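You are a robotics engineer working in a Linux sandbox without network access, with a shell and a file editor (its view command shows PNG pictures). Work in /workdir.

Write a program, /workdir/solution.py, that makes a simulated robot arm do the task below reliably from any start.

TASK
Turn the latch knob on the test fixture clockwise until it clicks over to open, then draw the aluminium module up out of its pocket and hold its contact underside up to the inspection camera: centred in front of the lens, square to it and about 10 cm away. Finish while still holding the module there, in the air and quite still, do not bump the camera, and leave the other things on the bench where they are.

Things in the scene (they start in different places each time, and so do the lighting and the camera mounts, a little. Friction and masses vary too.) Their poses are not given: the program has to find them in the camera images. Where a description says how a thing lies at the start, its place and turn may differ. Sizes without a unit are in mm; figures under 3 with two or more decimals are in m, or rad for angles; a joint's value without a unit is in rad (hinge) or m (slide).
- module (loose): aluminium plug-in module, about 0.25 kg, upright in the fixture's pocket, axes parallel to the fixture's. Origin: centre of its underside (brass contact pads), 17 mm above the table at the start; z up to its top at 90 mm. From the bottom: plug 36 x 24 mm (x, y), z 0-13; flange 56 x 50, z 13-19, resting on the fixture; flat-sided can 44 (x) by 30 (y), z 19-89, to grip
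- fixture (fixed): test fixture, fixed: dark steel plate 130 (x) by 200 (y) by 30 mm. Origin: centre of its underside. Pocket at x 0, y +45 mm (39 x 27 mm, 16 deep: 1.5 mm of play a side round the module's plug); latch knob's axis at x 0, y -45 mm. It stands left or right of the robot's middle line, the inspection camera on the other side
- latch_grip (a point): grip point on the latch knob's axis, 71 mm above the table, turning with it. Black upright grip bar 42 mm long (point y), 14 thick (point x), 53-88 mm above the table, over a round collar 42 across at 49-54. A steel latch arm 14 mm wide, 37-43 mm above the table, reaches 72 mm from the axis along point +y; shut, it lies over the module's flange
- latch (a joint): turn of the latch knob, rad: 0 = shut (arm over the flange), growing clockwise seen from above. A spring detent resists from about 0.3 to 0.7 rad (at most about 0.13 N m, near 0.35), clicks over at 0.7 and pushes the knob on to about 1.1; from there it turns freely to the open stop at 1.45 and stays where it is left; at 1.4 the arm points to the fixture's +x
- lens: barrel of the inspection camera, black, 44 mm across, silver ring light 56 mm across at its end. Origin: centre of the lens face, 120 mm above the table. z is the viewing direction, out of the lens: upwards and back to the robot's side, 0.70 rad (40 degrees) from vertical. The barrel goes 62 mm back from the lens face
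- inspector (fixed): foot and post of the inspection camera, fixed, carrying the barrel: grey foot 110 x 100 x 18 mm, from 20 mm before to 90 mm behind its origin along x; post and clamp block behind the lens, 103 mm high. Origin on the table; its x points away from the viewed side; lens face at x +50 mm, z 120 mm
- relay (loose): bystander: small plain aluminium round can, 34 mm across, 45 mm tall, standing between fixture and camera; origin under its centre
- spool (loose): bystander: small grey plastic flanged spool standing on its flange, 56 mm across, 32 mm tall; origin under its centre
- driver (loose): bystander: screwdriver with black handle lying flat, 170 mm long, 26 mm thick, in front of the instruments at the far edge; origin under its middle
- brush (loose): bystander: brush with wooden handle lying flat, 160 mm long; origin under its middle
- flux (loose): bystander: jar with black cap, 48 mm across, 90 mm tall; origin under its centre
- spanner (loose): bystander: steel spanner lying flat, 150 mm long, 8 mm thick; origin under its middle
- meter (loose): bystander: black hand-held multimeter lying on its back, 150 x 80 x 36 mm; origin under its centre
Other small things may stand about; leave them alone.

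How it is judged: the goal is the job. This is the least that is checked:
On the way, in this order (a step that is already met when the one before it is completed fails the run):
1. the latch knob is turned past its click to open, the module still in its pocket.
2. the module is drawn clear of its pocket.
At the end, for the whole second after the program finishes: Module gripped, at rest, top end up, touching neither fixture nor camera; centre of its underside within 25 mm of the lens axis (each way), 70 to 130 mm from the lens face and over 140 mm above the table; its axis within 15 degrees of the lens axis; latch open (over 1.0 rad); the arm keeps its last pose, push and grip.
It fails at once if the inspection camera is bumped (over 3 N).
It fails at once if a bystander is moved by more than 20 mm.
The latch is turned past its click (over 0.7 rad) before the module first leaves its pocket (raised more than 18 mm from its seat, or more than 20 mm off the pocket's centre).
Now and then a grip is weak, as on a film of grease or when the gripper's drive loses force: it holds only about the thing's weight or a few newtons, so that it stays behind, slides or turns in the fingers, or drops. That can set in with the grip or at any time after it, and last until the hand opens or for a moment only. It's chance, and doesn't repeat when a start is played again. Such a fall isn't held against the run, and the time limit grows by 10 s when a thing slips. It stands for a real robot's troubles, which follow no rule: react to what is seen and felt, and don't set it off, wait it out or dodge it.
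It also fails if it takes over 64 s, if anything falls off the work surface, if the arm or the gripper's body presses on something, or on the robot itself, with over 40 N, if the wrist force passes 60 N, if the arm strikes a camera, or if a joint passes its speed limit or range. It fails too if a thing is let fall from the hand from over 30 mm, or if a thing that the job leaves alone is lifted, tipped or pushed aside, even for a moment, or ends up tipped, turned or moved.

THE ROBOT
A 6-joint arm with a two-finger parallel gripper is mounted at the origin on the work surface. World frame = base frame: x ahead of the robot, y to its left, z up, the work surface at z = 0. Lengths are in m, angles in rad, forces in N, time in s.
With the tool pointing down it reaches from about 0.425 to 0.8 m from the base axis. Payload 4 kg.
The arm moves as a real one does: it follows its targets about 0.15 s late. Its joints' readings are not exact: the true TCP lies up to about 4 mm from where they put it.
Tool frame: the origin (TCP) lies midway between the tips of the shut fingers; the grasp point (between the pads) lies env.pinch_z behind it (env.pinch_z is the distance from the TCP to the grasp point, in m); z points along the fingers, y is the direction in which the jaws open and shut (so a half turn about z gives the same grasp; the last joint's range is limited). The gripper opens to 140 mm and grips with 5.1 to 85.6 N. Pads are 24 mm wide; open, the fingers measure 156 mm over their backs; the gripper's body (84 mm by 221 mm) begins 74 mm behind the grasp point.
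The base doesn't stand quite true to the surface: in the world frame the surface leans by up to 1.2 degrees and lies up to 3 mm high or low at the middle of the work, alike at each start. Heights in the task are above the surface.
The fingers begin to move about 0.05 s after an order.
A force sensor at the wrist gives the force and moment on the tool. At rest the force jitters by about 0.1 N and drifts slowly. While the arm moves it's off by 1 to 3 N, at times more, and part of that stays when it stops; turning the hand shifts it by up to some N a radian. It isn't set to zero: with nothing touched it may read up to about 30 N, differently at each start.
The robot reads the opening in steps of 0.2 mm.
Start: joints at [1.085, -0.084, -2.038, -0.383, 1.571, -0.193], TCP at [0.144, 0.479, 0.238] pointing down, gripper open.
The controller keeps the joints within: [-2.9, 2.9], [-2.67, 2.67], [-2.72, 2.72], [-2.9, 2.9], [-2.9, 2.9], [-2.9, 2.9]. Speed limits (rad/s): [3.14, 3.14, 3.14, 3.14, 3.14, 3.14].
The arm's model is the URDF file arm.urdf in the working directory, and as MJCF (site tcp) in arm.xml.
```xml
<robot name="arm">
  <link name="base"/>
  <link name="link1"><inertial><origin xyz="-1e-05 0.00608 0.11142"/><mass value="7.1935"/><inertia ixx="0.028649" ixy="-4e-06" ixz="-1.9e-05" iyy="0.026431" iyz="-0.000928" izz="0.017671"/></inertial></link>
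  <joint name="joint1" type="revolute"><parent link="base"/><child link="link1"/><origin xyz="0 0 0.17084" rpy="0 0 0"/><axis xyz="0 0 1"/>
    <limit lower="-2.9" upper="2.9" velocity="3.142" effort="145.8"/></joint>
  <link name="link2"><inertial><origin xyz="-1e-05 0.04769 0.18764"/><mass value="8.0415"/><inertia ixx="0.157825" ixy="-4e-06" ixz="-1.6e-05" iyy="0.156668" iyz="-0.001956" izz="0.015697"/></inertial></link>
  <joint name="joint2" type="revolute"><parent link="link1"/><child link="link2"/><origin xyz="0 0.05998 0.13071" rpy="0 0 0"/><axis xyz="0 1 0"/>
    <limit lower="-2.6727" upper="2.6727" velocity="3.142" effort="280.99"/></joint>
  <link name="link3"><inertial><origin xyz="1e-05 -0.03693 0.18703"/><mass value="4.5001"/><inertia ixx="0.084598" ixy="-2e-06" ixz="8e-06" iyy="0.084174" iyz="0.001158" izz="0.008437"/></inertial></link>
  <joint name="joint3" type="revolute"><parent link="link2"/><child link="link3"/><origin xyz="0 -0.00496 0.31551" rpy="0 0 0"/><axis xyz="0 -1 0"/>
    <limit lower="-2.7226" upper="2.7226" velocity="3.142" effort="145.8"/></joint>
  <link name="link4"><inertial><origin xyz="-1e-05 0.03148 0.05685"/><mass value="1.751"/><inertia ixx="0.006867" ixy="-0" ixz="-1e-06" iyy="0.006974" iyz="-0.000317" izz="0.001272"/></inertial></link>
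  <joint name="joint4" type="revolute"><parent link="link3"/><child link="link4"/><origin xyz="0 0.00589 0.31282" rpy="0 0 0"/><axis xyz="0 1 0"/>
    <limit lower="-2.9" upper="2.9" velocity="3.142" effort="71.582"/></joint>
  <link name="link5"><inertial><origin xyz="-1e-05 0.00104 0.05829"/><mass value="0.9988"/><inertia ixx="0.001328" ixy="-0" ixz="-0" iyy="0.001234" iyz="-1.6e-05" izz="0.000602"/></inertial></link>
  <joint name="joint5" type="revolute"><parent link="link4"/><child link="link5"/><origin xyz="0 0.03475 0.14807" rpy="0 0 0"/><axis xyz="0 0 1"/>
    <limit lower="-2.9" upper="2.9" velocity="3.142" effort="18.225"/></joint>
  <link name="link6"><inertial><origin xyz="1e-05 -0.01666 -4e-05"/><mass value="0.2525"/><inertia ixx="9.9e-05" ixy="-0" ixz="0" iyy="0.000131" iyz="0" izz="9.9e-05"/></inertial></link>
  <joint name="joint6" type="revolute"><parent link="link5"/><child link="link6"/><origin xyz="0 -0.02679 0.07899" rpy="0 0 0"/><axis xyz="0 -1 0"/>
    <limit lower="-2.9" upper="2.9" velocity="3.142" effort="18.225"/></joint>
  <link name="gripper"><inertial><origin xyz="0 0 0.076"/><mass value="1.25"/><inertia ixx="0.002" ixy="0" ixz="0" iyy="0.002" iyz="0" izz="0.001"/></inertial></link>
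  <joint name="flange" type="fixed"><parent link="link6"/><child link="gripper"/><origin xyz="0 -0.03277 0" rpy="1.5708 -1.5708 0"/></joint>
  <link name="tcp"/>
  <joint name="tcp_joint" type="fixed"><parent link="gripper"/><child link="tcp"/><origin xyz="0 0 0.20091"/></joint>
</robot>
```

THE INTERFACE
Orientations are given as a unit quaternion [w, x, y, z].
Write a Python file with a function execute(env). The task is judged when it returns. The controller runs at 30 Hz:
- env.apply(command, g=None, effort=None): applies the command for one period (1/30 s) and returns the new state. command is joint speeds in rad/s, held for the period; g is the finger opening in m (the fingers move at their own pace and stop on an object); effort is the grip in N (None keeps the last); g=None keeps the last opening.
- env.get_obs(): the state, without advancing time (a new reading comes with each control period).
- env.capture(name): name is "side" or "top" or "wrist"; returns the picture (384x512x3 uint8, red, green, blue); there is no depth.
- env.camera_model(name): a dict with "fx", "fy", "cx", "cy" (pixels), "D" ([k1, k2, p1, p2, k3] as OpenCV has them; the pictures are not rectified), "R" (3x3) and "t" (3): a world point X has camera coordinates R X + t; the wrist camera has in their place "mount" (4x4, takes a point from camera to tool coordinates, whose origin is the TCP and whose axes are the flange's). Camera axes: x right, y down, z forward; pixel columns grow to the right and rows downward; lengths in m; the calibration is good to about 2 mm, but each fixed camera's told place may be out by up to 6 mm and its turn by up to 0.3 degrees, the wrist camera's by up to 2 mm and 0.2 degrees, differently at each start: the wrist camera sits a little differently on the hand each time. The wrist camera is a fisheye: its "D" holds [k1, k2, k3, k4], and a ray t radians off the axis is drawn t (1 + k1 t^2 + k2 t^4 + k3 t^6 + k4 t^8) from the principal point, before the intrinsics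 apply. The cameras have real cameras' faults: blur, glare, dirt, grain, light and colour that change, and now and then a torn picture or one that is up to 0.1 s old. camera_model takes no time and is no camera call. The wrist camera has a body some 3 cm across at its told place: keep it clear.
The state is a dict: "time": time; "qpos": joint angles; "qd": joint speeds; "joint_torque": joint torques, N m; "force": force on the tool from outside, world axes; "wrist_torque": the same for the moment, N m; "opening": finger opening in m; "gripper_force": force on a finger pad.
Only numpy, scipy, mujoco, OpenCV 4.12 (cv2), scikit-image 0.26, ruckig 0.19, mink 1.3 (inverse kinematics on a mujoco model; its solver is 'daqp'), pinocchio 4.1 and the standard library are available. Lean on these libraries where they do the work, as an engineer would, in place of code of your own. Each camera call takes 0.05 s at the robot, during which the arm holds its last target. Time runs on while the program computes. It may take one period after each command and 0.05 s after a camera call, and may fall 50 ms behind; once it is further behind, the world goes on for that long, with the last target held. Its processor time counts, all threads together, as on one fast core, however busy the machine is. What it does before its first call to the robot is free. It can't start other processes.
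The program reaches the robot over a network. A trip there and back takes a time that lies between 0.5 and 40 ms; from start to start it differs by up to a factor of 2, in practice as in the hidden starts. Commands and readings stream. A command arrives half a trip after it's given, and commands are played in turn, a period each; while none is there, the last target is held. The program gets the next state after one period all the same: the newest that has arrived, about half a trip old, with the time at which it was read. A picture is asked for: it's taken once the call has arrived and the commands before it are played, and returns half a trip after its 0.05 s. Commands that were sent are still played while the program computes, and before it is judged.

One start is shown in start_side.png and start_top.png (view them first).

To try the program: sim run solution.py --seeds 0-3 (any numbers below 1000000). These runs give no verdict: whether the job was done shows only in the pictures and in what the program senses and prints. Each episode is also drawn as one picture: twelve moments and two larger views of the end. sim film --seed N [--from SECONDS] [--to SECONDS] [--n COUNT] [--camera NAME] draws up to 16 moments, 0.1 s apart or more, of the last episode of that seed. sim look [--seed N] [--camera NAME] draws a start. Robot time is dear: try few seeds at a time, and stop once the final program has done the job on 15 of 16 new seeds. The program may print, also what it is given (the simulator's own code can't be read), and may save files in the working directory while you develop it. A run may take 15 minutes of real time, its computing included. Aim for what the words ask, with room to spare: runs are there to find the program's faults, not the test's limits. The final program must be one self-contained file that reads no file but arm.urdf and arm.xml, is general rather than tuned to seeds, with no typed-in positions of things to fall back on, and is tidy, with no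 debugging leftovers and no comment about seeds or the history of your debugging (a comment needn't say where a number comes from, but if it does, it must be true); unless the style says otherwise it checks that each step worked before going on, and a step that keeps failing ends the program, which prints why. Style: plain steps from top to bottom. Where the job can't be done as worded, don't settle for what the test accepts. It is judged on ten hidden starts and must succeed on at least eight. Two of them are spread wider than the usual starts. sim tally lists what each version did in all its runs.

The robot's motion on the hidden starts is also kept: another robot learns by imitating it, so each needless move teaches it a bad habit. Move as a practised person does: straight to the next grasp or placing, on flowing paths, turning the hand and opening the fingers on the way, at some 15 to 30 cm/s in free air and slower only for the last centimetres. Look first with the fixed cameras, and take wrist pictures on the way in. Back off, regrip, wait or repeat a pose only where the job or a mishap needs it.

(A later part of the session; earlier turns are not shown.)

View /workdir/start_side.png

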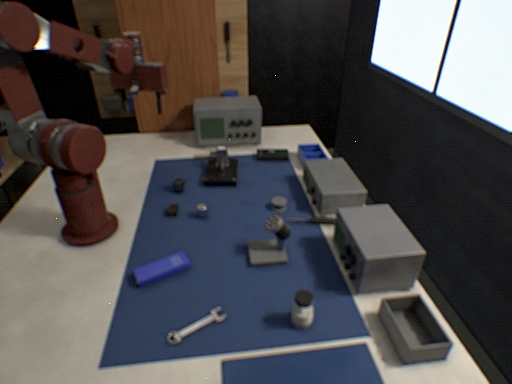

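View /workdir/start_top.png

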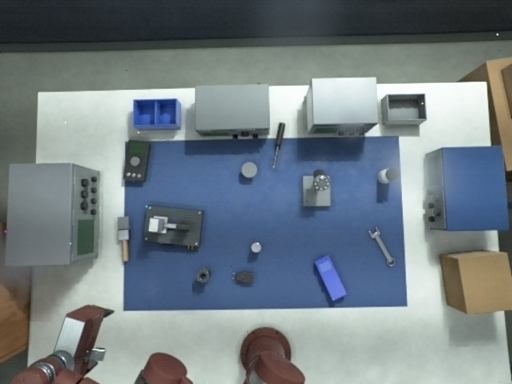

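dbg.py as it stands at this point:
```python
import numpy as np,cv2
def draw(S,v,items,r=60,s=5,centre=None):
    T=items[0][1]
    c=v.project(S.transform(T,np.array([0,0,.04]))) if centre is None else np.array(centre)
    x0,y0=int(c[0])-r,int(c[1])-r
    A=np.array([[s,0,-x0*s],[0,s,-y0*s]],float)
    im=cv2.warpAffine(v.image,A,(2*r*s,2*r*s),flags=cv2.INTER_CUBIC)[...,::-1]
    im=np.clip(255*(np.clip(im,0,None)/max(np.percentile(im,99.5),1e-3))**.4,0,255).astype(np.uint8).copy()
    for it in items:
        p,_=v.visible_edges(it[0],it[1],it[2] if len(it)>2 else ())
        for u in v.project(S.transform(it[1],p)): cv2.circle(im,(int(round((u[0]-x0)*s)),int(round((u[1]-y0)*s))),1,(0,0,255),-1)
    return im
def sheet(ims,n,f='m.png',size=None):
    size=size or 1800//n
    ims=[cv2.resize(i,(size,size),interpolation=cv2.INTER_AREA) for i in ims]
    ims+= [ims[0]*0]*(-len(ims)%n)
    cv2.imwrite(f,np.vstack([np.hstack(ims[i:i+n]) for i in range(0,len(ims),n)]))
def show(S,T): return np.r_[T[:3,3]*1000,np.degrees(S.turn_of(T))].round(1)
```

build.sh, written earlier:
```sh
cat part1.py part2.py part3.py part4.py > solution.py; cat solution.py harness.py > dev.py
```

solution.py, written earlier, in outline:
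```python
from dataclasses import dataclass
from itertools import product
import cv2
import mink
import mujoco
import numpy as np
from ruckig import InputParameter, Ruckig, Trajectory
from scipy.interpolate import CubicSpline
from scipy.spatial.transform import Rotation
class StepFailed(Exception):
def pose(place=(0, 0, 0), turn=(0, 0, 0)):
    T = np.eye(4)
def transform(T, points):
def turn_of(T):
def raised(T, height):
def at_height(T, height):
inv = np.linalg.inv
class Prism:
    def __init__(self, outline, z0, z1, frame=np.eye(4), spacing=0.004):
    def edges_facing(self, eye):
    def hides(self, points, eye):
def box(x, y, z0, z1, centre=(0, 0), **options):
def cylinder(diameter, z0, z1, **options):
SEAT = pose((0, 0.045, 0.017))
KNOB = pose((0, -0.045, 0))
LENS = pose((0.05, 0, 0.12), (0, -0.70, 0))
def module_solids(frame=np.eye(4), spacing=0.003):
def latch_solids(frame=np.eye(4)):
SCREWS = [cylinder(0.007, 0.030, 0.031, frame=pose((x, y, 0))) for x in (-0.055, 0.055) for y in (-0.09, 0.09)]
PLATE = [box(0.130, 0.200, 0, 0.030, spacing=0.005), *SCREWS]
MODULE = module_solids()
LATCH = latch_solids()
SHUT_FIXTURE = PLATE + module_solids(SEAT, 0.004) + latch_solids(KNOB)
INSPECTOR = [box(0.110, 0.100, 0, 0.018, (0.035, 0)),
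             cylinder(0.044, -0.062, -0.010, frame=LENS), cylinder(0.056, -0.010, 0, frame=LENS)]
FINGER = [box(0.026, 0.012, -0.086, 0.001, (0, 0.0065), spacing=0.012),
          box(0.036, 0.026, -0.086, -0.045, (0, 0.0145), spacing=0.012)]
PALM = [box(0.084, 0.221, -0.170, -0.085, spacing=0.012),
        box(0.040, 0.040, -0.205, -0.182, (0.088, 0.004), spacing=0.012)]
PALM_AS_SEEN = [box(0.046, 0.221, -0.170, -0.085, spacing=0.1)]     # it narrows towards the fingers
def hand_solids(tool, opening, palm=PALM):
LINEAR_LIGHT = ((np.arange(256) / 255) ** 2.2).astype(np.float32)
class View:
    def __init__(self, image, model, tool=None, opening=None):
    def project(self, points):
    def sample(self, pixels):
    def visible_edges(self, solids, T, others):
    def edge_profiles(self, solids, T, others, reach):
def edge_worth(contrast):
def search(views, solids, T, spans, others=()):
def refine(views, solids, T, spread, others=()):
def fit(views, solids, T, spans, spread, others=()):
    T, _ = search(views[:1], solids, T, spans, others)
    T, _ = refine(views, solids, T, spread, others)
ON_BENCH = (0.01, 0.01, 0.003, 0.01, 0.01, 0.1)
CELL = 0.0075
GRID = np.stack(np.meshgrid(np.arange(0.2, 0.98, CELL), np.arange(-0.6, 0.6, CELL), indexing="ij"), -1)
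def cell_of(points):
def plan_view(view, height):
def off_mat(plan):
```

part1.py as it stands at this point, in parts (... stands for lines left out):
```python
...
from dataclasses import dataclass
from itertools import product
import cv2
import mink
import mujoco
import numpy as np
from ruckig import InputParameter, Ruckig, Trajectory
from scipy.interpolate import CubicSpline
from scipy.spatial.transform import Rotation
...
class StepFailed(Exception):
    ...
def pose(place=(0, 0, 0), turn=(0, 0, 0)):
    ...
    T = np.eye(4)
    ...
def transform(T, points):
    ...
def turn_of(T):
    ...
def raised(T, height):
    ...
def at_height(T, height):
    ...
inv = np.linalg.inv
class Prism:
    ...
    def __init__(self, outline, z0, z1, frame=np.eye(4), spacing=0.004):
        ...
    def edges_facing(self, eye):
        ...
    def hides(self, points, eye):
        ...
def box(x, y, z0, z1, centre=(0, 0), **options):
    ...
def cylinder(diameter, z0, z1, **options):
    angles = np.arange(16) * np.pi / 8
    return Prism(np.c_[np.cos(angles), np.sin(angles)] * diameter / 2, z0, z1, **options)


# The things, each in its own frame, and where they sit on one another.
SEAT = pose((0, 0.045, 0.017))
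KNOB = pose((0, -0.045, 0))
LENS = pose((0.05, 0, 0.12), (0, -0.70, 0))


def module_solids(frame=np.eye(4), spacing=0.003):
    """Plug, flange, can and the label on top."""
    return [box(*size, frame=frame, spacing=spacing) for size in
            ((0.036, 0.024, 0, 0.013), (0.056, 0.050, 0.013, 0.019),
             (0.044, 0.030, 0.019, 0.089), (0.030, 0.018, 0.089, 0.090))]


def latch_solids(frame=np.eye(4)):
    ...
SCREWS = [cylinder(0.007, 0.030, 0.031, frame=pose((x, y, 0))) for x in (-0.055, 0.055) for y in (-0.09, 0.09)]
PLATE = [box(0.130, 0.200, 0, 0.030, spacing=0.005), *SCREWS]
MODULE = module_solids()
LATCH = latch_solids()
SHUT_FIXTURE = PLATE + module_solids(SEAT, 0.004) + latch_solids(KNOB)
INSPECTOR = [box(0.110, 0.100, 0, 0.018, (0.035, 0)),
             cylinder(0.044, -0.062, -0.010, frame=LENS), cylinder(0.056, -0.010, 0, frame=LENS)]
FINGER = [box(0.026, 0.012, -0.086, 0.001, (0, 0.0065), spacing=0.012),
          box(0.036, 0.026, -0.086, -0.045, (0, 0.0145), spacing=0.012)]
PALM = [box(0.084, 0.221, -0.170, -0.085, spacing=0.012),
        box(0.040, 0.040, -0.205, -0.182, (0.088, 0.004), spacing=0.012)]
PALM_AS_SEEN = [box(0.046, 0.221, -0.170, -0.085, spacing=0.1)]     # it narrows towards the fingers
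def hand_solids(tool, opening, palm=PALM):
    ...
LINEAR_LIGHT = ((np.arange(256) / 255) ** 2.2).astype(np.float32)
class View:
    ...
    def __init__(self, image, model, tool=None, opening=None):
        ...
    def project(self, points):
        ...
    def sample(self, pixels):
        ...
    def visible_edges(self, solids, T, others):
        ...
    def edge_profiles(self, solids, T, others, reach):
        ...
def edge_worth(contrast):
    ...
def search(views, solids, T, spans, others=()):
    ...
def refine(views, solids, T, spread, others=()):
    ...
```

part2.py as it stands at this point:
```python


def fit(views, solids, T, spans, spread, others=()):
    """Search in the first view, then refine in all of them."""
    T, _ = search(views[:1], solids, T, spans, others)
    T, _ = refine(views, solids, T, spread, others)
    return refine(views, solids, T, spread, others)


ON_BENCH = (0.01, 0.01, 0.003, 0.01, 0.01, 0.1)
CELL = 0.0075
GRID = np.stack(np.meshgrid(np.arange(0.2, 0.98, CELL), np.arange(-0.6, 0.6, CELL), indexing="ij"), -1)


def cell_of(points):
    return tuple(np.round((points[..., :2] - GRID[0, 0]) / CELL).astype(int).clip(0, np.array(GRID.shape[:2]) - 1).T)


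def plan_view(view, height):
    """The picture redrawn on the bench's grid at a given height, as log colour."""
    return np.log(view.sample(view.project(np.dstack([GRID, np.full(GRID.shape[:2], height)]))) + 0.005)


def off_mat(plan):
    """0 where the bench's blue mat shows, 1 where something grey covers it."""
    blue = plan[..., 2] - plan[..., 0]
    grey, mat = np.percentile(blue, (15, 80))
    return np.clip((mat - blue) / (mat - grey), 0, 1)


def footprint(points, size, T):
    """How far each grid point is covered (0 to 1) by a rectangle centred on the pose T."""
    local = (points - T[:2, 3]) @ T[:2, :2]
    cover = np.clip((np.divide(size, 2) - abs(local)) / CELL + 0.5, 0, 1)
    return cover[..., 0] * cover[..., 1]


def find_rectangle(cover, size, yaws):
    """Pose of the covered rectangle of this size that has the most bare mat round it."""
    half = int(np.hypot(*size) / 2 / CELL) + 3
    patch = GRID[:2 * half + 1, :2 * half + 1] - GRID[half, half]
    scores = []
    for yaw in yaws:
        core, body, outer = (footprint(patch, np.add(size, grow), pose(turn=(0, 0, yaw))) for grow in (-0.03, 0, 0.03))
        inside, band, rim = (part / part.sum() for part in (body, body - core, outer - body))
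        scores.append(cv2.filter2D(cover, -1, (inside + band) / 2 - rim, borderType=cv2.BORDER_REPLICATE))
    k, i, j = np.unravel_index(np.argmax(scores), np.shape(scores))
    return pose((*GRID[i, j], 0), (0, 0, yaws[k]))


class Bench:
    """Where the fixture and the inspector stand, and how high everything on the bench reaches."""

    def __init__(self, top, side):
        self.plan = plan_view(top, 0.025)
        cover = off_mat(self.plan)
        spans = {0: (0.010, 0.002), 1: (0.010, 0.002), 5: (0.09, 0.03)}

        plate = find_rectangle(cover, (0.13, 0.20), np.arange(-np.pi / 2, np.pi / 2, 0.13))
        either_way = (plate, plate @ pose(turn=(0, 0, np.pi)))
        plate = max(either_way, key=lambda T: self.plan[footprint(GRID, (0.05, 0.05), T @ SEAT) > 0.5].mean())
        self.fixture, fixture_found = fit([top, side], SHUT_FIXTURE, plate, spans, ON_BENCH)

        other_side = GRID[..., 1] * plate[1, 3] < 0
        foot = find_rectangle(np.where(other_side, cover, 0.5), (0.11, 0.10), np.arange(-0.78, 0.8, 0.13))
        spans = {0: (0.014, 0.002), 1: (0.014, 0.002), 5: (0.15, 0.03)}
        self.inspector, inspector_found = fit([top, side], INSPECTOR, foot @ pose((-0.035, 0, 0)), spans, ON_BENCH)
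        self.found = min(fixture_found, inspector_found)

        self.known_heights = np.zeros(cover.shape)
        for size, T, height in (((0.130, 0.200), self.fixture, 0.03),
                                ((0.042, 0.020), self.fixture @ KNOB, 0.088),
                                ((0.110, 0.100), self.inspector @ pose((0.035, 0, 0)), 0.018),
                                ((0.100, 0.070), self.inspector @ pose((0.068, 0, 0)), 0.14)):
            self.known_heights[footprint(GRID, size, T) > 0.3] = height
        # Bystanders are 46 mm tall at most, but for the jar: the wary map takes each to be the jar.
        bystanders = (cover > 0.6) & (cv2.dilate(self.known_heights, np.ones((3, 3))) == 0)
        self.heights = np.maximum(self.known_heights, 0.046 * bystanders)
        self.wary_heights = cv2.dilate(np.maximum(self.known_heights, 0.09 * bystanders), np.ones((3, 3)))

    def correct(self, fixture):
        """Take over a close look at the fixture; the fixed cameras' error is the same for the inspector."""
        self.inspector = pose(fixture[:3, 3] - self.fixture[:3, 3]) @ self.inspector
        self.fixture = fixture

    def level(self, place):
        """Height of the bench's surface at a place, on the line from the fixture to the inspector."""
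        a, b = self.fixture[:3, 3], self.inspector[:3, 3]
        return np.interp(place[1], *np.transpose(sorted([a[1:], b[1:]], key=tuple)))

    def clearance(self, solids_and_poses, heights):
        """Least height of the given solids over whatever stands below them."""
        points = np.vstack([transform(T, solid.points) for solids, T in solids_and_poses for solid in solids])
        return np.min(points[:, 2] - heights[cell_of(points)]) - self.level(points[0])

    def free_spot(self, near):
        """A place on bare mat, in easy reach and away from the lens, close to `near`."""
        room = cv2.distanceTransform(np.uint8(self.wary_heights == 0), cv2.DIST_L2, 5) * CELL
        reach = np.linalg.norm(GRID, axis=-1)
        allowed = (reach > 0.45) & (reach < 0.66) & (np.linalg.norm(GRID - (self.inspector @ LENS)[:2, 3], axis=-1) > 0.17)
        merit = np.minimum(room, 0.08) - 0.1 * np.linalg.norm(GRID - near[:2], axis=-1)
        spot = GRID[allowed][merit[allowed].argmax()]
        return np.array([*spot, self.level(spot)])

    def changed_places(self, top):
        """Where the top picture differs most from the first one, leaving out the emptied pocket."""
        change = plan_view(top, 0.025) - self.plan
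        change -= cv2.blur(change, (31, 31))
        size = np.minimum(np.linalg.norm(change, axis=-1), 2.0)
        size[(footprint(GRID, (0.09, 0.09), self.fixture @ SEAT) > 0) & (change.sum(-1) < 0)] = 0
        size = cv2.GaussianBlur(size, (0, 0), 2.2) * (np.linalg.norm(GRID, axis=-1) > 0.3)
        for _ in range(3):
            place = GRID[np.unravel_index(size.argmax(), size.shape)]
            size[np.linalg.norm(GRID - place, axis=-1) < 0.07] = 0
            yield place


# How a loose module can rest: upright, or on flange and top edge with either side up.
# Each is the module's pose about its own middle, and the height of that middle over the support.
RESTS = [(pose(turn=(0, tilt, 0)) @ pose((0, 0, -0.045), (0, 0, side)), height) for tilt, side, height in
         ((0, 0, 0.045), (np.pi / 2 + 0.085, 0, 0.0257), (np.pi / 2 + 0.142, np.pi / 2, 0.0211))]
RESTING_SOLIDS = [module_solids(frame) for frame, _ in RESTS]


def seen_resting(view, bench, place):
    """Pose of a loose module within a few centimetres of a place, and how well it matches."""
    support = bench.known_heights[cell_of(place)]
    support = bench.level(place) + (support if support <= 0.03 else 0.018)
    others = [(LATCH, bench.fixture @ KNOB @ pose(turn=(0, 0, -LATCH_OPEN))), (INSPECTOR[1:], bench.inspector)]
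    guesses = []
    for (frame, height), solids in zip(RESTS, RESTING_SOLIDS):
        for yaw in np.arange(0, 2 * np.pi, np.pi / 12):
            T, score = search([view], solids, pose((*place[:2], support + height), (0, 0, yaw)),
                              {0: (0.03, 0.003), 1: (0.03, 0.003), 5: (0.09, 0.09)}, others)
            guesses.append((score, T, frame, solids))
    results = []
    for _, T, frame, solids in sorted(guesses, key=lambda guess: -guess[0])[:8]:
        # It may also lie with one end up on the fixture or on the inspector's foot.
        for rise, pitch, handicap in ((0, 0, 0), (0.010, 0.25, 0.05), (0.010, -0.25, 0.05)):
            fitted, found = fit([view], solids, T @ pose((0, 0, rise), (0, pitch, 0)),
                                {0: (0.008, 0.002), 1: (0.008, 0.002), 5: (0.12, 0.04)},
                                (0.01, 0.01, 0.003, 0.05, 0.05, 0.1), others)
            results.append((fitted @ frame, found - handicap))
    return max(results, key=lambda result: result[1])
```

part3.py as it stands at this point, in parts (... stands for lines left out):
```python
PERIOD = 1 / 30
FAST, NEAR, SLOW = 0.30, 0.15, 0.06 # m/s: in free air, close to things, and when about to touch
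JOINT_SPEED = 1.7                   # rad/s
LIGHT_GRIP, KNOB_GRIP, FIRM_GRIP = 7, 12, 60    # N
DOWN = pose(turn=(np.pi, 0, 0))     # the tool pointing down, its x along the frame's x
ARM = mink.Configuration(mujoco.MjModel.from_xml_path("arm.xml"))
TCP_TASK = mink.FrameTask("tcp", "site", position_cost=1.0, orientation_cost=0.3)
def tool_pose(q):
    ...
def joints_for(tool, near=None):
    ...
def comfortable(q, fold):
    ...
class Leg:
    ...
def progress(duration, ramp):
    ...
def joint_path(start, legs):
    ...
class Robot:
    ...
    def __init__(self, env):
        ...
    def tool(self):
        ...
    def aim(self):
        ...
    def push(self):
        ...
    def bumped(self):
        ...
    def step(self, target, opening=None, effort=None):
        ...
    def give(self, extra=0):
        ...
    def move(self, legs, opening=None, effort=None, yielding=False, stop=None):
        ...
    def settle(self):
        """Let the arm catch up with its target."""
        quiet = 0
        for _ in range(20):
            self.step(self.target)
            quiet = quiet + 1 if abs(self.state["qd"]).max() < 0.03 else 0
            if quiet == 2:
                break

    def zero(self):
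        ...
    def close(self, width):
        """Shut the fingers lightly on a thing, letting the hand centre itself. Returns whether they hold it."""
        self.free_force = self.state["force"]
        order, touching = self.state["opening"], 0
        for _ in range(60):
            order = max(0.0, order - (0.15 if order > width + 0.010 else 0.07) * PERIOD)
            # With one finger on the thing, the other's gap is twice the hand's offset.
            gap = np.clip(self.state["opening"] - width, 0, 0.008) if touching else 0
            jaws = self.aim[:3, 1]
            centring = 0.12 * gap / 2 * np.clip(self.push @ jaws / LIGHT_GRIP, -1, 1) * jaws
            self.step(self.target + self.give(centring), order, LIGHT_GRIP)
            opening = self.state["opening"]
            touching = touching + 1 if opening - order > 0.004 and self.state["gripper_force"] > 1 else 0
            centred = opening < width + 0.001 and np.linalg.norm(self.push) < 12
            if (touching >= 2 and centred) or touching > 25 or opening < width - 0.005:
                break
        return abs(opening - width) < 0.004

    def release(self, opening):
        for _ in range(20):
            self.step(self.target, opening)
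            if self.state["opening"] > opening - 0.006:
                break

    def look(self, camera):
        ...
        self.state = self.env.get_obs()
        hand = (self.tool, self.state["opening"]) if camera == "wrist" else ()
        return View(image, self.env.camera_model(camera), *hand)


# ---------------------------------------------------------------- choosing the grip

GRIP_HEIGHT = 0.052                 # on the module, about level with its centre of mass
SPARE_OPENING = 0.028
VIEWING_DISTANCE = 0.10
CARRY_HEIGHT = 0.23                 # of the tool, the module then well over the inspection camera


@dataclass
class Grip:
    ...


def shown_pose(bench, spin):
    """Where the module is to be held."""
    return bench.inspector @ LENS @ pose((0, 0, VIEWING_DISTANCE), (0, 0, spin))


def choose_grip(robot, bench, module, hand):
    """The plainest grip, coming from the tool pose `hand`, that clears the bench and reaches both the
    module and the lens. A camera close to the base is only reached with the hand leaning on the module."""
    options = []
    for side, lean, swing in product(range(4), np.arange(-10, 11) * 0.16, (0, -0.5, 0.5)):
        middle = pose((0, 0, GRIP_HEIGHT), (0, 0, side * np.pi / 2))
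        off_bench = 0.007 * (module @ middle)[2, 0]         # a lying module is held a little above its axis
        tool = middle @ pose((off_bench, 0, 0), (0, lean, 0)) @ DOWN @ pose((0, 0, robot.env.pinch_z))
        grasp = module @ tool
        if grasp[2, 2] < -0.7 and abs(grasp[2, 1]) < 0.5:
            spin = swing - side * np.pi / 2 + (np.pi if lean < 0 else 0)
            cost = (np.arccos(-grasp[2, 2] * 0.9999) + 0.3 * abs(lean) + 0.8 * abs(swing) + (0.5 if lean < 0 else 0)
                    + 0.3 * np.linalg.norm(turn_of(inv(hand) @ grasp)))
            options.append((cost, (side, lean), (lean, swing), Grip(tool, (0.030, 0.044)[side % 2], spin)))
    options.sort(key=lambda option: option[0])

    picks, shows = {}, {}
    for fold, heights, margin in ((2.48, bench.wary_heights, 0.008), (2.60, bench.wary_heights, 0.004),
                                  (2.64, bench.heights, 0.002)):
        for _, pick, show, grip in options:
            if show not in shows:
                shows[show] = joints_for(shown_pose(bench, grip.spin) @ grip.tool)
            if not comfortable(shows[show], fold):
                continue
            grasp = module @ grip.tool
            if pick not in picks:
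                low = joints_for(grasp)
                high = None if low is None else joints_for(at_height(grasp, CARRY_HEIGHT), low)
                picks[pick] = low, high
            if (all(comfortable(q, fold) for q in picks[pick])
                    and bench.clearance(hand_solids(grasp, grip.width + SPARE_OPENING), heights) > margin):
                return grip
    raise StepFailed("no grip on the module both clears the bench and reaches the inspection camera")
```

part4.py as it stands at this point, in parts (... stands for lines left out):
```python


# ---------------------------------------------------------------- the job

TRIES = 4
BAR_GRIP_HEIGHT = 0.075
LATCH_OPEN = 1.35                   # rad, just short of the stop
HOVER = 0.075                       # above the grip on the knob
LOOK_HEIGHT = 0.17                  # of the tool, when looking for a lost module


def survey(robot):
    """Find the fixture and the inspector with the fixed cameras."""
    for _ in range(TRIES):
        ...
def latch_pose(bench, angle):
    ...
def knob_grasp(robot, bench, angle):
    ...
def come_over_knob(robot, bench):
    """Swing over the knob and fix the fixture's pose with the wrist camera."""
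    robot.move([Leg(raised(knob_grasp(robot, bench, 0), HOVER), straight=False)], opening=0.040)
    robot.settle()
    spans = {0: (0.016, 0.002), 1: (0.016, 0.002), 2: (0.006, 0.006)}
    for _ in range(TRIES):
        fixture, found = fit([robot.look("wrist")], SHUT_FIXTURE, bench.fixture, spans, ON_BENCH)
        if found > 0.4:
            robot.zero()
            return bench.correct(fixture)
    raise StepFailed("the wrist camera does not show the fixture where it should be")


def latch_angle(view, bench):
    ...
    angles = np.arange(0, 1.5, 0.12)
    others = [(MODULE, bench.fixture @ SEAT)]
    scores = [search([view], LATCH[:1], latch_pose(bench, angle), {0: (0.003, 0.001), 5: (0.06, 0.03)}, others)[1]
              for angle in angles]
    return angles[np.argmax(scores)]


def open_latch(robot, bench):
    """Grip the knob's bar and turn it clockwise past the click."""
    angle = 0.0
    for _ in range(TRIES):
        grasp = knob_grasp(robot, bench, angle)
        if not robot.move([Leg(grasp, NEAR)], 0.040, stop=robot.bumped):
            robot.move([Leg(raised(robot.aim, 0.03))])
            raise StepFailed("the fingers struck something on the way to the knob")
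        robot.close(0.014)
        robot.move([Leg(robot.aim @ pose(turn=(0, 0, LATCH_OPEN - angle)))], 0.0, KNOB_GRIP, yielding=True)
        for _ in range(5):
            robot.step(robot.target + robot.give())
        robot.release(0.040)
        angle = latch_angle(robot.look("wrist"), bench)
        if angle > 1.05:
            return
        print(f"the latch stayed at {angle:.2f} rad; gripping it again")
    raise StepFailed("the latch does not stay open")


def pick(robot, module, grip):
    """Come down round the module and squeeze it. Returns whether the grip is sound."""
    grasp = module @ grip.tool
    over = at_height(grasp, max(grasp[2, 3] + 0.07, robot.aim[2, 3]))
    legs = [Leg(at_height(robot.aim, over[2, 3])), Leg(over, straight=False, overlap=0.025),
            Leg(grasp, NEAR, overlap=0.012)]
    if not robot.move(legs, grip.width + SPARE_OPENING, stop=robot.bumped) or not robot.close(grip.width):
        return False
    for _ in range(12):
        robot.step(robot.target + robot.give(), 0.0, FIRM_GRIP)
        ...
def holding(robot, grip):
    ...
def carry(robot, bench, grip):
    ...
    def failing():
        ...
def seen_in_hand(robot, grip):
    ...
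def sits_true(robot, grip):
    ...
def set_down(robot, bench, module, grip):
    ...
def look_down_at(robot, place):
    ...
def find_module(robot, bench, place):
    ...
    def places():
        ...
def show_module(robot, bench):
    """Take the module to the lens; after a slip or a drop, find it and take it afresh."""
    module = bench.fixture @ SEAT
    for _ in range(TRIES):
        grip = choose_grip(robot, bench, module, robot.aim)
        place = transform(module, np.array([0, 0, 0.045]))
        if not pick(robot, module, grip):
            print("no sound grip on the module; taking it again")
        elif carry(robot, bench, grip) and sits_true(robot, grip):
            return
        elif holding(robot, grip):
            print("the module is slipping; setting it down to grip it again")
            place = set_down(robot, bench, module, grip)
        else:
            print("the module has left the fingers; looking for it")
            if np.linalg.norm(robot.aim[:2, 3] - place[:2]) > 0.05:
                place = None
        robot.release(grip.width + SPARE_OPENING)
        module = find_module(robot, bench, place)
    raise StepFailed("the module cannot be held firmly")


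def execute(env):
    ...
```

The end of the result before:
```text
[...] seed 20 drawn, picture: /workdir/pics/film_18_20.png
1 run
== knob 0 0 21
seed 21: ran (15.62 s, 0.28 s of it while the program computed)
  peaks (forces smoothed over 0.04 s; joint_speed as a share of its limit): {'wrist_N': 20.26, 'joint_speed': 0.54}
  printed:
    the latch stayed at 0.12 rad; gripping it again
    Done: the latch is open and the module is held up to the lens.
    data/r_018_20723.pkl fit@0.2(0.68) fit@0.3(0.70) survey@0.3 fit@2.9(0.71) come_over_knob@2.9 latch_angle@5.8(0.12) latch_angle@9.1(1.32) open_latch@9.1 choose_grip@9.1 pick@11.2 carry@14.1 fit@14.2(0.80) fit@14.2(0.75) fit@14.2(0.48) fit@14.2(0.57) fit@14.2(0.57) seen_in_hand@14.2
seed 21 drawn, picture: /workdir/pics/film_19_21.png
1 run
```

```bash
cd /workdir; cat > t9.py <<'E'
import pickle,sys,glob,numpy as np
import solution as S
from solution import *
from dbg import *
np.set_printoptions(suppress=True,linewidth=190,precision=2)
ims=[]
for f in sys.argv[1:]:
    r=pickle.load(open(f,'rb'))
    V=[View(im,m,*((tool_pose(o['qpos']),o['opening']) if n=='wrist' else ())) for n,im,m,o in r['pics']]
    g=None
    for c in r['calls']:
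        if c[0]=='choose_grip': g=c[4]
        if c[0]=='find_module': print(f,'found',show(S,c[4]),c[4][:3,2]); ims.append(draw(S,V[c[3]-1],[(MODULE,c[4])],70,4))
        if c[0]=='seen_in_hand':
            print(f,'slip',None if c[4] is None else show(S,c[4]))
            if c[4] is not None and (np.linalg.norm(c[4][:3,3])>.01) and len(ims)<12: ims.append(draw(S,V[c[3]-1],[(MODULE,V[c[3]-1].hand[0][1]@inv(g['tool'])@c[4])],60,4))
    M=tool_pose(r['pics'][-1][3]['qpos'])@inv(g['tool'])
    ims.append(draw(S,V[-2],[(MODULE,M),(INSPECTOR,r['bench']['inspector'])],70,4))
sheet(ims,5)
E
python t9.py data/r_01[4-8]*
```

View /workdir/m.png

View /workdir/pics/film_16_17.png

```text
data/r_014_16187.pkl found [486.1 310.7  23.3   0.3  -0.6 -13.3] [-0.01 -0.    1.  ]
data/r_014_16187.pkl slip [ 0.3 -2.3 -3.9 -0.7  0.  -0. ]
data/r_015_17216.pkl found [ 628.7 -160.9   29.8   91.1  -38.9  -35.7] [-0.73 -0.68 -0.12]
data/r_016_18236.pkl slip [ -6.5  -1.2 -22.9  -0.1   0.6  -0. ]
data/r_016_18236.pkl slip [ -6.5  -1.2 -22.9  -0.1   0.6  -0. ]
data/r_016_18236.pkl slip [ -6.5  -1.2 -23.   -0.1   0.5  -0. ]
data/r_016_18236.pkl found [ 430.1 -328.2    0.5    0.9   -0.2 -161. ] [-0.01  0.    1.  ]
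data/r_016_18236.pkl slip [ 0.9 -4.5 -2.3 -0.5 -0.  -0. ]
data/r_017_19589.pkl found [447.3 -76.4   2.7   0.1  -0.7  -3.9] [-0.01 -0.    1.  ]
data/r_017_19589.pkl slip [-0.5  2.9 -2.   1.  -0.   0. ]
data/r_018_20723.pkl slip [-5.  -0.6 -3.2 -0.   0.4 -0. ]
```

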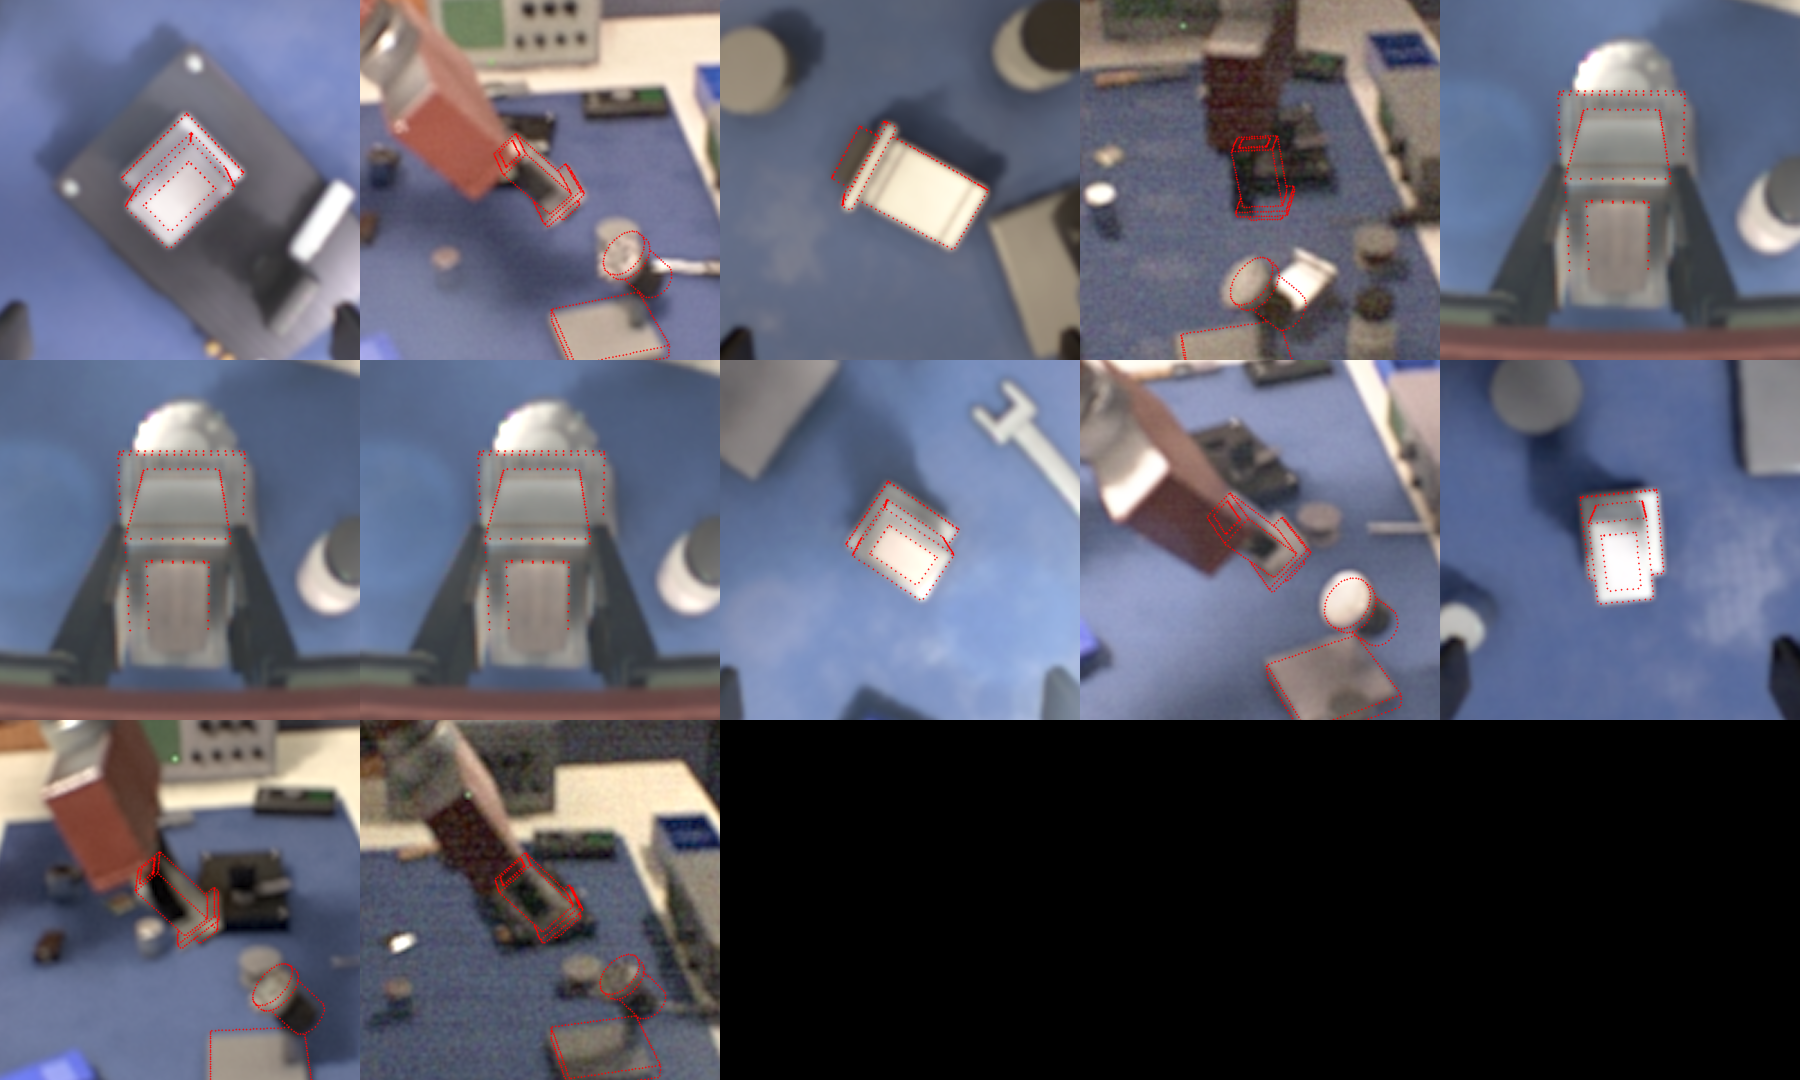

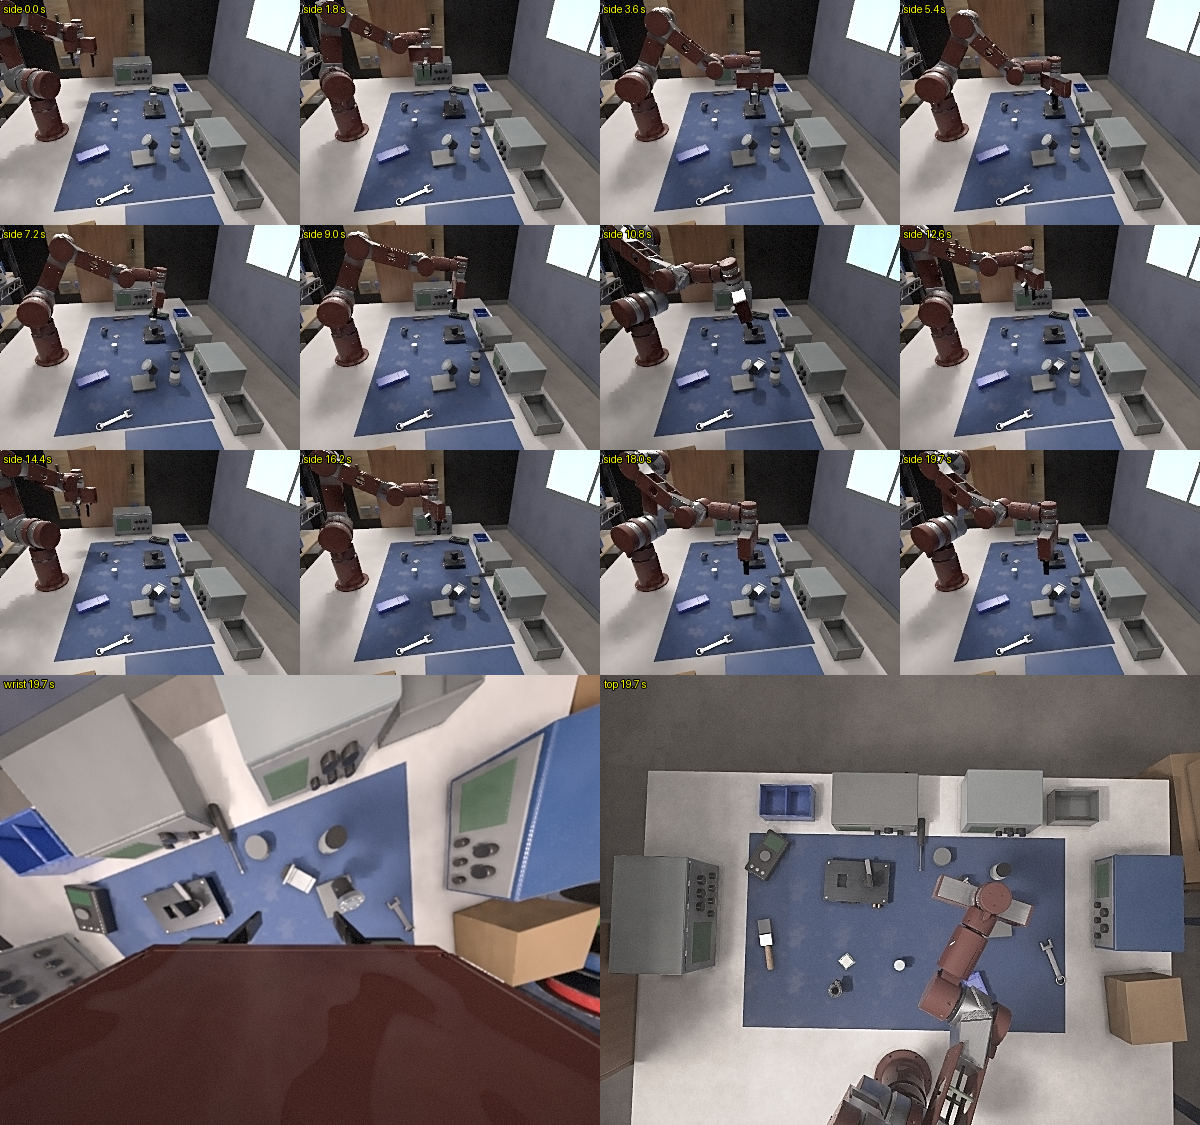

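```bash
cd /workdir; cat > t10.py <<'E'
import pickle,sys,glob,numpy as np
from solution import *
np.set_printoptions(suppress=True,linewidth=190,precision=2)
r=pickle.load(open(glob.glob('data/r_015*')[0],'rb')); c=[c for c in r['calls'] if c[0]=='find_module'][0]; M=c[4]
b=Bench.__new__(Bench); b.__dict__=r['bench']
print(b.fixture[:3,3]*1e3,b.inspector[:3,3]*1e3,M)
for side in range(4):
  for lean in np.arange(-12,13)*.16:
    middle = pose((0, 0, GRIP_HEIGHT), (0, 0, side * np.pi / 2)); tool = middle @ pose((0.007 * (M @ middle)[2, 0], 0, 0), (0, lean, 0)) @ DOWN @ pose((0, 0,.0115))
    G=M@tool
    if G[2,2]<-.7 and abs(G[2,1])<.5:
        H=hand_solids(G,.044+.028)
        print(side,round(lean,2),joints_for(G),joints_for(shown_pose(b,-side*np.pi/2+(np.pi if lean<0 else 0))@tool),np.array([b.clearance([h],b.heights) for h in H])*1e3)
n,im,m,o=r['pics'][c[3]-1]; v=View(im,m,tool_pose(o['qpos']),o['opening'])
sg=np.sign(M[2,1]); z=np.arange(15,95,1.)*1e-3; X,Z=np.meshgrid(np.linspace(-.015,.015,9),z)
print(np.c_[z*1e3,v.sample(v.project(transform(M,np.stack([X,0*X+sg*.015,Z],-1)))).mean((1,2))*100].T.round())
E
python t10.py
```

```text
[617.14 156.13   4.75] [ 473.49 -288.29    2.32] [[ 0.68 -0.08 -0.73  0.63]
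 [-0.73 -0.09 -0.68 -0.16]
 [-0.01  0.99 -0.12  0.03]
 [ 0.    0.    0.    1.  ]]
1 0.96 [-0.75  0.87 -1.99 -1.32  2.3  -1.48] [-0.69  0.12 -1.74 -0.11  1.39 -0.76] [-85.84 -84.12  10.36]
1 1.12 [-0.7   0.81 -1.97 -1.27  2.14 -1.43] [-0.65  0.23 -1.56  0.1   1.29 -0.69] [-73.39 -76.65  10.78]
1 1.28 [-0.64  0.77 -1.94 -1.2   1.98 -1.37] [-0.61  0.36 -1.36  0.32  1.21 -0.61] [-61.78 -57.56  11.64]
1 1.44 [-0.57  0.74 -1.9  -1.11  1.82 -1.32] [-0.58  0.51 -1.12  0.56  1.14 -0.53] [-51.67  12.08  12.92]
1 1.6 [-0.51  0.73 -1.84 -1.01  1.66 -1.26] [-0.55  0.69 -0.83  0.83  1.08 -0.44] [-43.01  13.75  14.58]
1 1.76 [-0.45  0.73 -1.76 -0.88  1.51 -1.2 ] [-0.54  0.97 -0.37  1.19  1.04 -0.34] [53.8  13.92 14.75]
1 1.92 [-0.39  0.75 -1.67 -0.74  1.37 -1.14] None [54.69 12.12 12.95]
3 -1.92 [-0.39  0.75 -1.67 -0.74  1.37  2.01] None [54.07 12.95 12.12]
3 -1.76 [-0.45  0.73 -1.76 -0.88  1.51  1.94] [-0.54  0.97 -0.37  1.19  1.04  2.8 ] [53.18 14.75 13.92]
3 -1.6 [-0.51  0.73 -1.84 -1.01  1.66  1.88] [-0.55  0.69 -0.83  0.83  1.08  2.71] [-43.62  14.58  13.75]
3 -1.44 [-0.57  0.74 -1.9  -1.11  1.82  1.82] [-0.58  0.51 -1.12  0.56  1.14  2.61] [-52.29  12.92  12.08]
3 -1.28 [-0.64  0.77 -1.94 -1.2   1.98  1.77] [-0.61  0.36 -1.36  0.32  1.21  2.53] [-62.36  11.64 -57.56]
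3 -1.12 [-0.7   0.81 -1.97 -1.27  2.14  1.71] [-0.65  0.23 -1.56  0.1   1.29  2.45] [-73.9   10.78 -76.65]
3 -0.96 [-0.75  0.87 -1.99 -1.32  2.3   1.66] [-0.69  0.12 -1.74 -0.11  1.39  2.38] [-86.28  10.36 -84.12]
[[15. 16. 17. 18. 19. 20. 21. 22. 23. 24. 25. 26. 27. 28. 29. 30. 31. 32. 33. 34. 35. 36. 37. 38. 39. 40. 41. 42. 43. 44. 45. 46. 47. 48. 49. 50. 51. 52. 53. 54. 55. 56. 57. 58. 59. 60.
  61. 62. 63. 64. 65. 66. 67. 68. 69. 70. 71. 72. 73. 74. 75. 76. 77. 78. 79. 80. 81. 82. 83. 84. 85. 86. 87. 88. 89. 90. 91. 92. 93. 94.]
 [39. 47. 51. 50. 44. 37. 32. 30. 32. 37. 42. 46. 47. 46. 43. 41. 43. 49. 55. 60. 63. 64. 65. 66. 67. 68. 69. 69. 70. 70. 70. 71. 71. 71. 71. 71. 72. 72. 72. 72. 73. 73. 73. 73. 74. 74.
  74. 75. 75. 75. 76. 76. 76. 77. 77. 77. 77. 77. 76. 74. 70. 65. 61. 59. 60. 65. 71. 74. 76. 76. 73. 67. 58. 45. 31. 20. 12.  8.  7.  6.]]
```

```bash
cd /workdir; python - <<'E'
def sub(f,a,b):
    s=open(f).read(); assert a in s,a; open(f,'w').write(s.replace(a,b))
sub('part1.py','''    """Plug, flange, can and the label on top."""
    return [box(*size, frame=frame, spacing=spacing) for size in
            ((0.036, 0.024, 0, 0.013), (0.056, 0.050, 0.013, 0.019),
             (0.044, 0.030, 0.019, 0.089), (0.030, 0.018, 0.089, 0.090))]''','''    """Plug, flange and can, with the label on its top and the two seams round it."""
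    body = ((0.036, 0.024, 0, 0.013), (0.056, 0.050, 0.013, 0.019), (0.044, 0.030, 0.019, 0.089))
    marks = ((0.030, 0.018, 0.089, 0.090), (0.0442, 0.0302, 0.029, 0.031), (0.0442, 0.0302, 0.077, 0.079))
    return ([box(*size, frame=frame, spacing=spacing) for size in body]
            + [box(*size, frame=frame, spacing=1.5 * spacing) for size in marks])''')
sub('part2.py','''                                ((0.100, 0.070), self.inspector @ pose((0.068, 0, 0)), 0.14)):''','''                                ((0.096, 0.066), self.inspector @ pose((0.068, 0, 0)), 0.115),
                                ((0.066, 0.066), self.inspector @ pose((0.055, 0, 0)), 0.14)):''')
s=open('part3.py').read()
a=s.index('def choose_grip');b=s.index('    picks, shows')
s=s[:a]+'''def grip_options(module, hand, pinch_z):
    """Grips from above on a module that stands or lies, as (cost, pick key, show key, grip)."""
    lying = module[2, 2] < 0.7
    for side, lean in product(range(4), np.arange(-12, 13) * 0.16):
        facing = pose(turn=(0, 0, side * np.pi / 2))
        tool = facing @ pose(turn=(0, lean, 0)) @ DOWN @ pose((0, 0, pinch_z))
        grasp = module @ tool
        if grasp[2, 2] > -0.7 or abs(grasp[2, 1]) > 0.5:
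            continue
        effort = (np.arccos(-0.9999 * grasp[2, 2]) + 0.3 * abs(lean) + (0.5 if lean < 0 else 0)
                  + 0.3 * np.linalg.norm(turn_of(inv(hand) @ grasp)))
        off_bench = 0.007 * (module @ facing)[2, 0] * facing[:3, 0]     # a lying module is held above its axis
        for height, swing in product(GRIP_HEIGHTS if lying else GRIP_HEIGHTS[:2], (0, -0.5, 0.5)):
            spin = swing - side * np.pi / 2 + (np.pi if lean < 0 else 0)
            yield (effort + 0.8 * abs(swing) + (height != GRIP_HEIGHTS[0]), (side, lean, height), (lean, height, swing),
                   Grip(pose(off_bench + [0, 0, height]) @ tool, (0.030, 0.044)[side % 2], spin))


def choose_grip(robot, bench, module):
    """The plainest grip that clears the bench and reaches both the module and the lens.
    A lens close to the base is only reached if the hand leans as it takes the module."""
    options = sorted(grip_options(module, robot.aim, robot.env.pinch_z), key=lambda option: option[0])
'''+s[b:]
s=s.replace("GRIP_HEIGHT = 0.052                 # on the module, about level with its centre of mass","GRIP_HEIGHTS = (0.052, 0.070, 0.038)    # on the module; the first is near its centre of mass")
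s=s.replace('gripper_force"] > 1 else','gripper_force"] > 0.2 else')
s=s.replace('''        for _ in range(20):
            self.step(self.target, opening)
            if self.state["opening"] > opening - 0.006:
                break''','''        """Start opening the fingers, and wait until they have let go."""
        clear = min(self.state["opening"] + 0.008, opening - 0.002)
        for _ in range(20):
            self.step(self.target, opening)
            if self.state["opening"] > clear:
                break''')
open('part3.py','w').write(s)
sub('part4.py','choose_grip(robot, bench, module, robot.aim)','choose_grip(robot, bench, module)')
s=open('part4.py').read()
a=s.index('def open_latch');b=s.index('def pick')
s=s[:a]+'''def open_latch(robot, bench):
    """Grip the knob's bar and turn it clockwise past the click."""
    angle = 0.0
    for _ in range(TRIES):
        if not robot.move([Leg(knob_grasp(robot, bench, angle), NEAR)], KNOB_OPENING, stop=robot.bumped):
            robot.move([Leg(raised(robot.aim, 0.03))])
            raise StepFailed("the fingers struck something on the way to the knob")
        turned = False
        if robot.close(BAR_WIDTH):
            robot.move([Leg(robot.aim @ pose(turn=(0, 0, LATCH_OPEN - angle)))], 0.0, KNOB_GRIP, yielding=True)
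            for _ in range(4):
                robot.step(robot.target + robot.give())
            turned = abs(robot.state["opening"] - BAR_WIDTH) < 0.0015       # the bar still lies flat on both pads
        robot.release(KNOB_OPENING)
        if turned:
            return
        robot.settle()
        angle = latch_angle(robot.look("wrist"), bench)
        if angle > 1.15:
            return
        print(f"the latch is only at {angle:.2f} rad; gripping it again")
    raise StepFailed("the latch does not turn open")


'''+s[b:]
s=s.replace("opening=0.040","KNOB_OPENING").replace("BAR_GRIP_HEIGHT = 0.075\n","BAR_WIDTH, BAR_GRIP_HEIGHT = 0.014, 0.075\nKNOB_OPENING = 0.050                # wide enough to turn the hand round the bar\n")
s=s.replace("LATCH_OPEN = 1.35                   # rad, just short of the stop\n","")
open('part4.py','w').write(s)
sub('part1.py','(0, -0.70, 0))\n','(0, -0.70, 0))\nLATCH_OPEN = 1.35                   # rad, just short of the stop\n')
E
sh build.sh; cat > t11.py <<'E'
import pickle,sys,glob,numpy as np,types,time
import solution as S
from solution import *
from dbg import *
np.set_printoptions(suppress=True,linewidth=190,precision=2)
r=pickle.load(open(glob.glob('data/r_015*')[0],'rb')); M=[c for c in r['calls'] if c[0]=='find_module'][0][4]
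b=Bench.__new__(Bench); b.__dict__=r['bench']; env=types.SimpleNamespace(pinch_z=.0115)
try: print(choose_grip(types.SimpleNamespace(env=env,aim=DOWN),b,M))
except StepFailed as e: print(e)
cases=[(0,0),(.015,0),(.025,0),(.035,0),(0,.2),(0,-.2),(.015,.3),(.015,-.3),(.02,.6),(.02,-.6)]
print(cases)
for f in sorted(glob.glob('data/r_*')):
    if '015' in f[:11]: continue
    r=pickle.load(open(f,'rb')); g0=Grip(**[c[4] for c in r['calls'] if c[0]=='choose_grip'][-1])
    n,im,m,o=r['pics'][-1]; T=tool_pose(o['qpos']); v=View(im,m,T,o['opening']); out=[]
    rob=types.SimpleNamespace(look=lambda n:v,tool=T,env=env)
    for sl,tu in cases:
        g=Grip(pose((0,0,-sl))@g0.tool@pose((0,0,-.0115),(0,tu,0))@pose((0,0,.0115)),g0.width,0)
        s=seen_in_hand(rob,g)
        out.append('  None ' if s is None else '%3.0f/%2.0f%s'%(np.linalg.norm(s[:3,3])*1e3,np.degrees(np.linalg.norm(turn_of(s))),'*' if np.linalg.norm(s[:3,3])<.013 and np.linalg.norm(turn_of(s))<.1 else ' '))
    print(f[5:10],*out)
E
python t11.py
```

```text
Grip(tool=array([[-0.  ,  1.  ,  0.  ,  0.  ],
       [-0.19,  0.  , -0.98, -0.  ],
       [-0.98, -0.  ,  0.19,  0.04],
       [ 0.  ,  0.  ,  0.  ,  1.  ]]), width=0.044, spin=-1.0707963267948966)
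[(0, 0), (0.015, 0), (0.025, 0), (0.035, 0), (0, 0.2), (0, -0.2), (0.015, 0.3), (0.015, -0.3), (0.02, 0.6), (0.02, -0.6)]
r_004   6/ 1*  21/ 1   31/ 1   40/ 0   15/16    9/ 2*  23/18   25/17   19/18   14/15 
r_005   4/ 0*  22/ 1   25/ 1   36/ 1   14/16    7/ 2*  19/17   23/18    9/ 0*  21/18 
r_006   7/ 0*  20/ 0   29/ 1   39/ 1   10/17    8/ 0*  21/17   25/18    None    6/ 0*
r_007   5/ 1*  21/17   30/ 1   39/ 1    7/ 2*   7/ 1*  21/19   22/14   18/18   33/ 1 
r_008   5/ 0*  21/ 0   29/ 0   39/ 0   14/17   14/16   23/17   23/17   22/17   11/18 
r_009   5/ 1*  18/ 1   26/ 0   35/ 0   11/16   16/16   19/17   23/18   13/17    7/ 1*
r_010   5/ 0*  20/ 0   29/ 0   37/ 1    3/ 0*   8/ 2*  21/16   22/16   14/17   21/17 
r_011   4/ 0*  16/ 0   29/ 1   36/ 0    7/ 2*  19/16   19/17   24/19   14/17   21/18 
r_012   8/ 0*  21/ 0   31/ 0   26/ 2   16/17   21/18   21/18   22/17   21/18   21/18 
r_013   5/ 1*  20/ 1   29/ 1   24/ 0    5/ 1*  16/18   13/17   13/17    8/ 1*  17/18 
r_014   5/ 1*  19/ 1   29/ 1   38/ 1   12/16   17/17   21/17   22/17   18/ 0    8/ 2*
r_016   5/ 1*  18/ 1   27/ 1   37/ 1    9/16   25/17   19/16   24/18    5/ 1*   7/ 1*
r_017   4/ 1*  17/ 1   26/ 1   37/ 1    6/ 1*   5/ 0*  20/17   23/18   17/15   22/20 
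r_018   6/ 0*  19/ 0   28/ 1   37/ 1    7/ 0*  19/19   20/17   24/18   17/19   22/16
```

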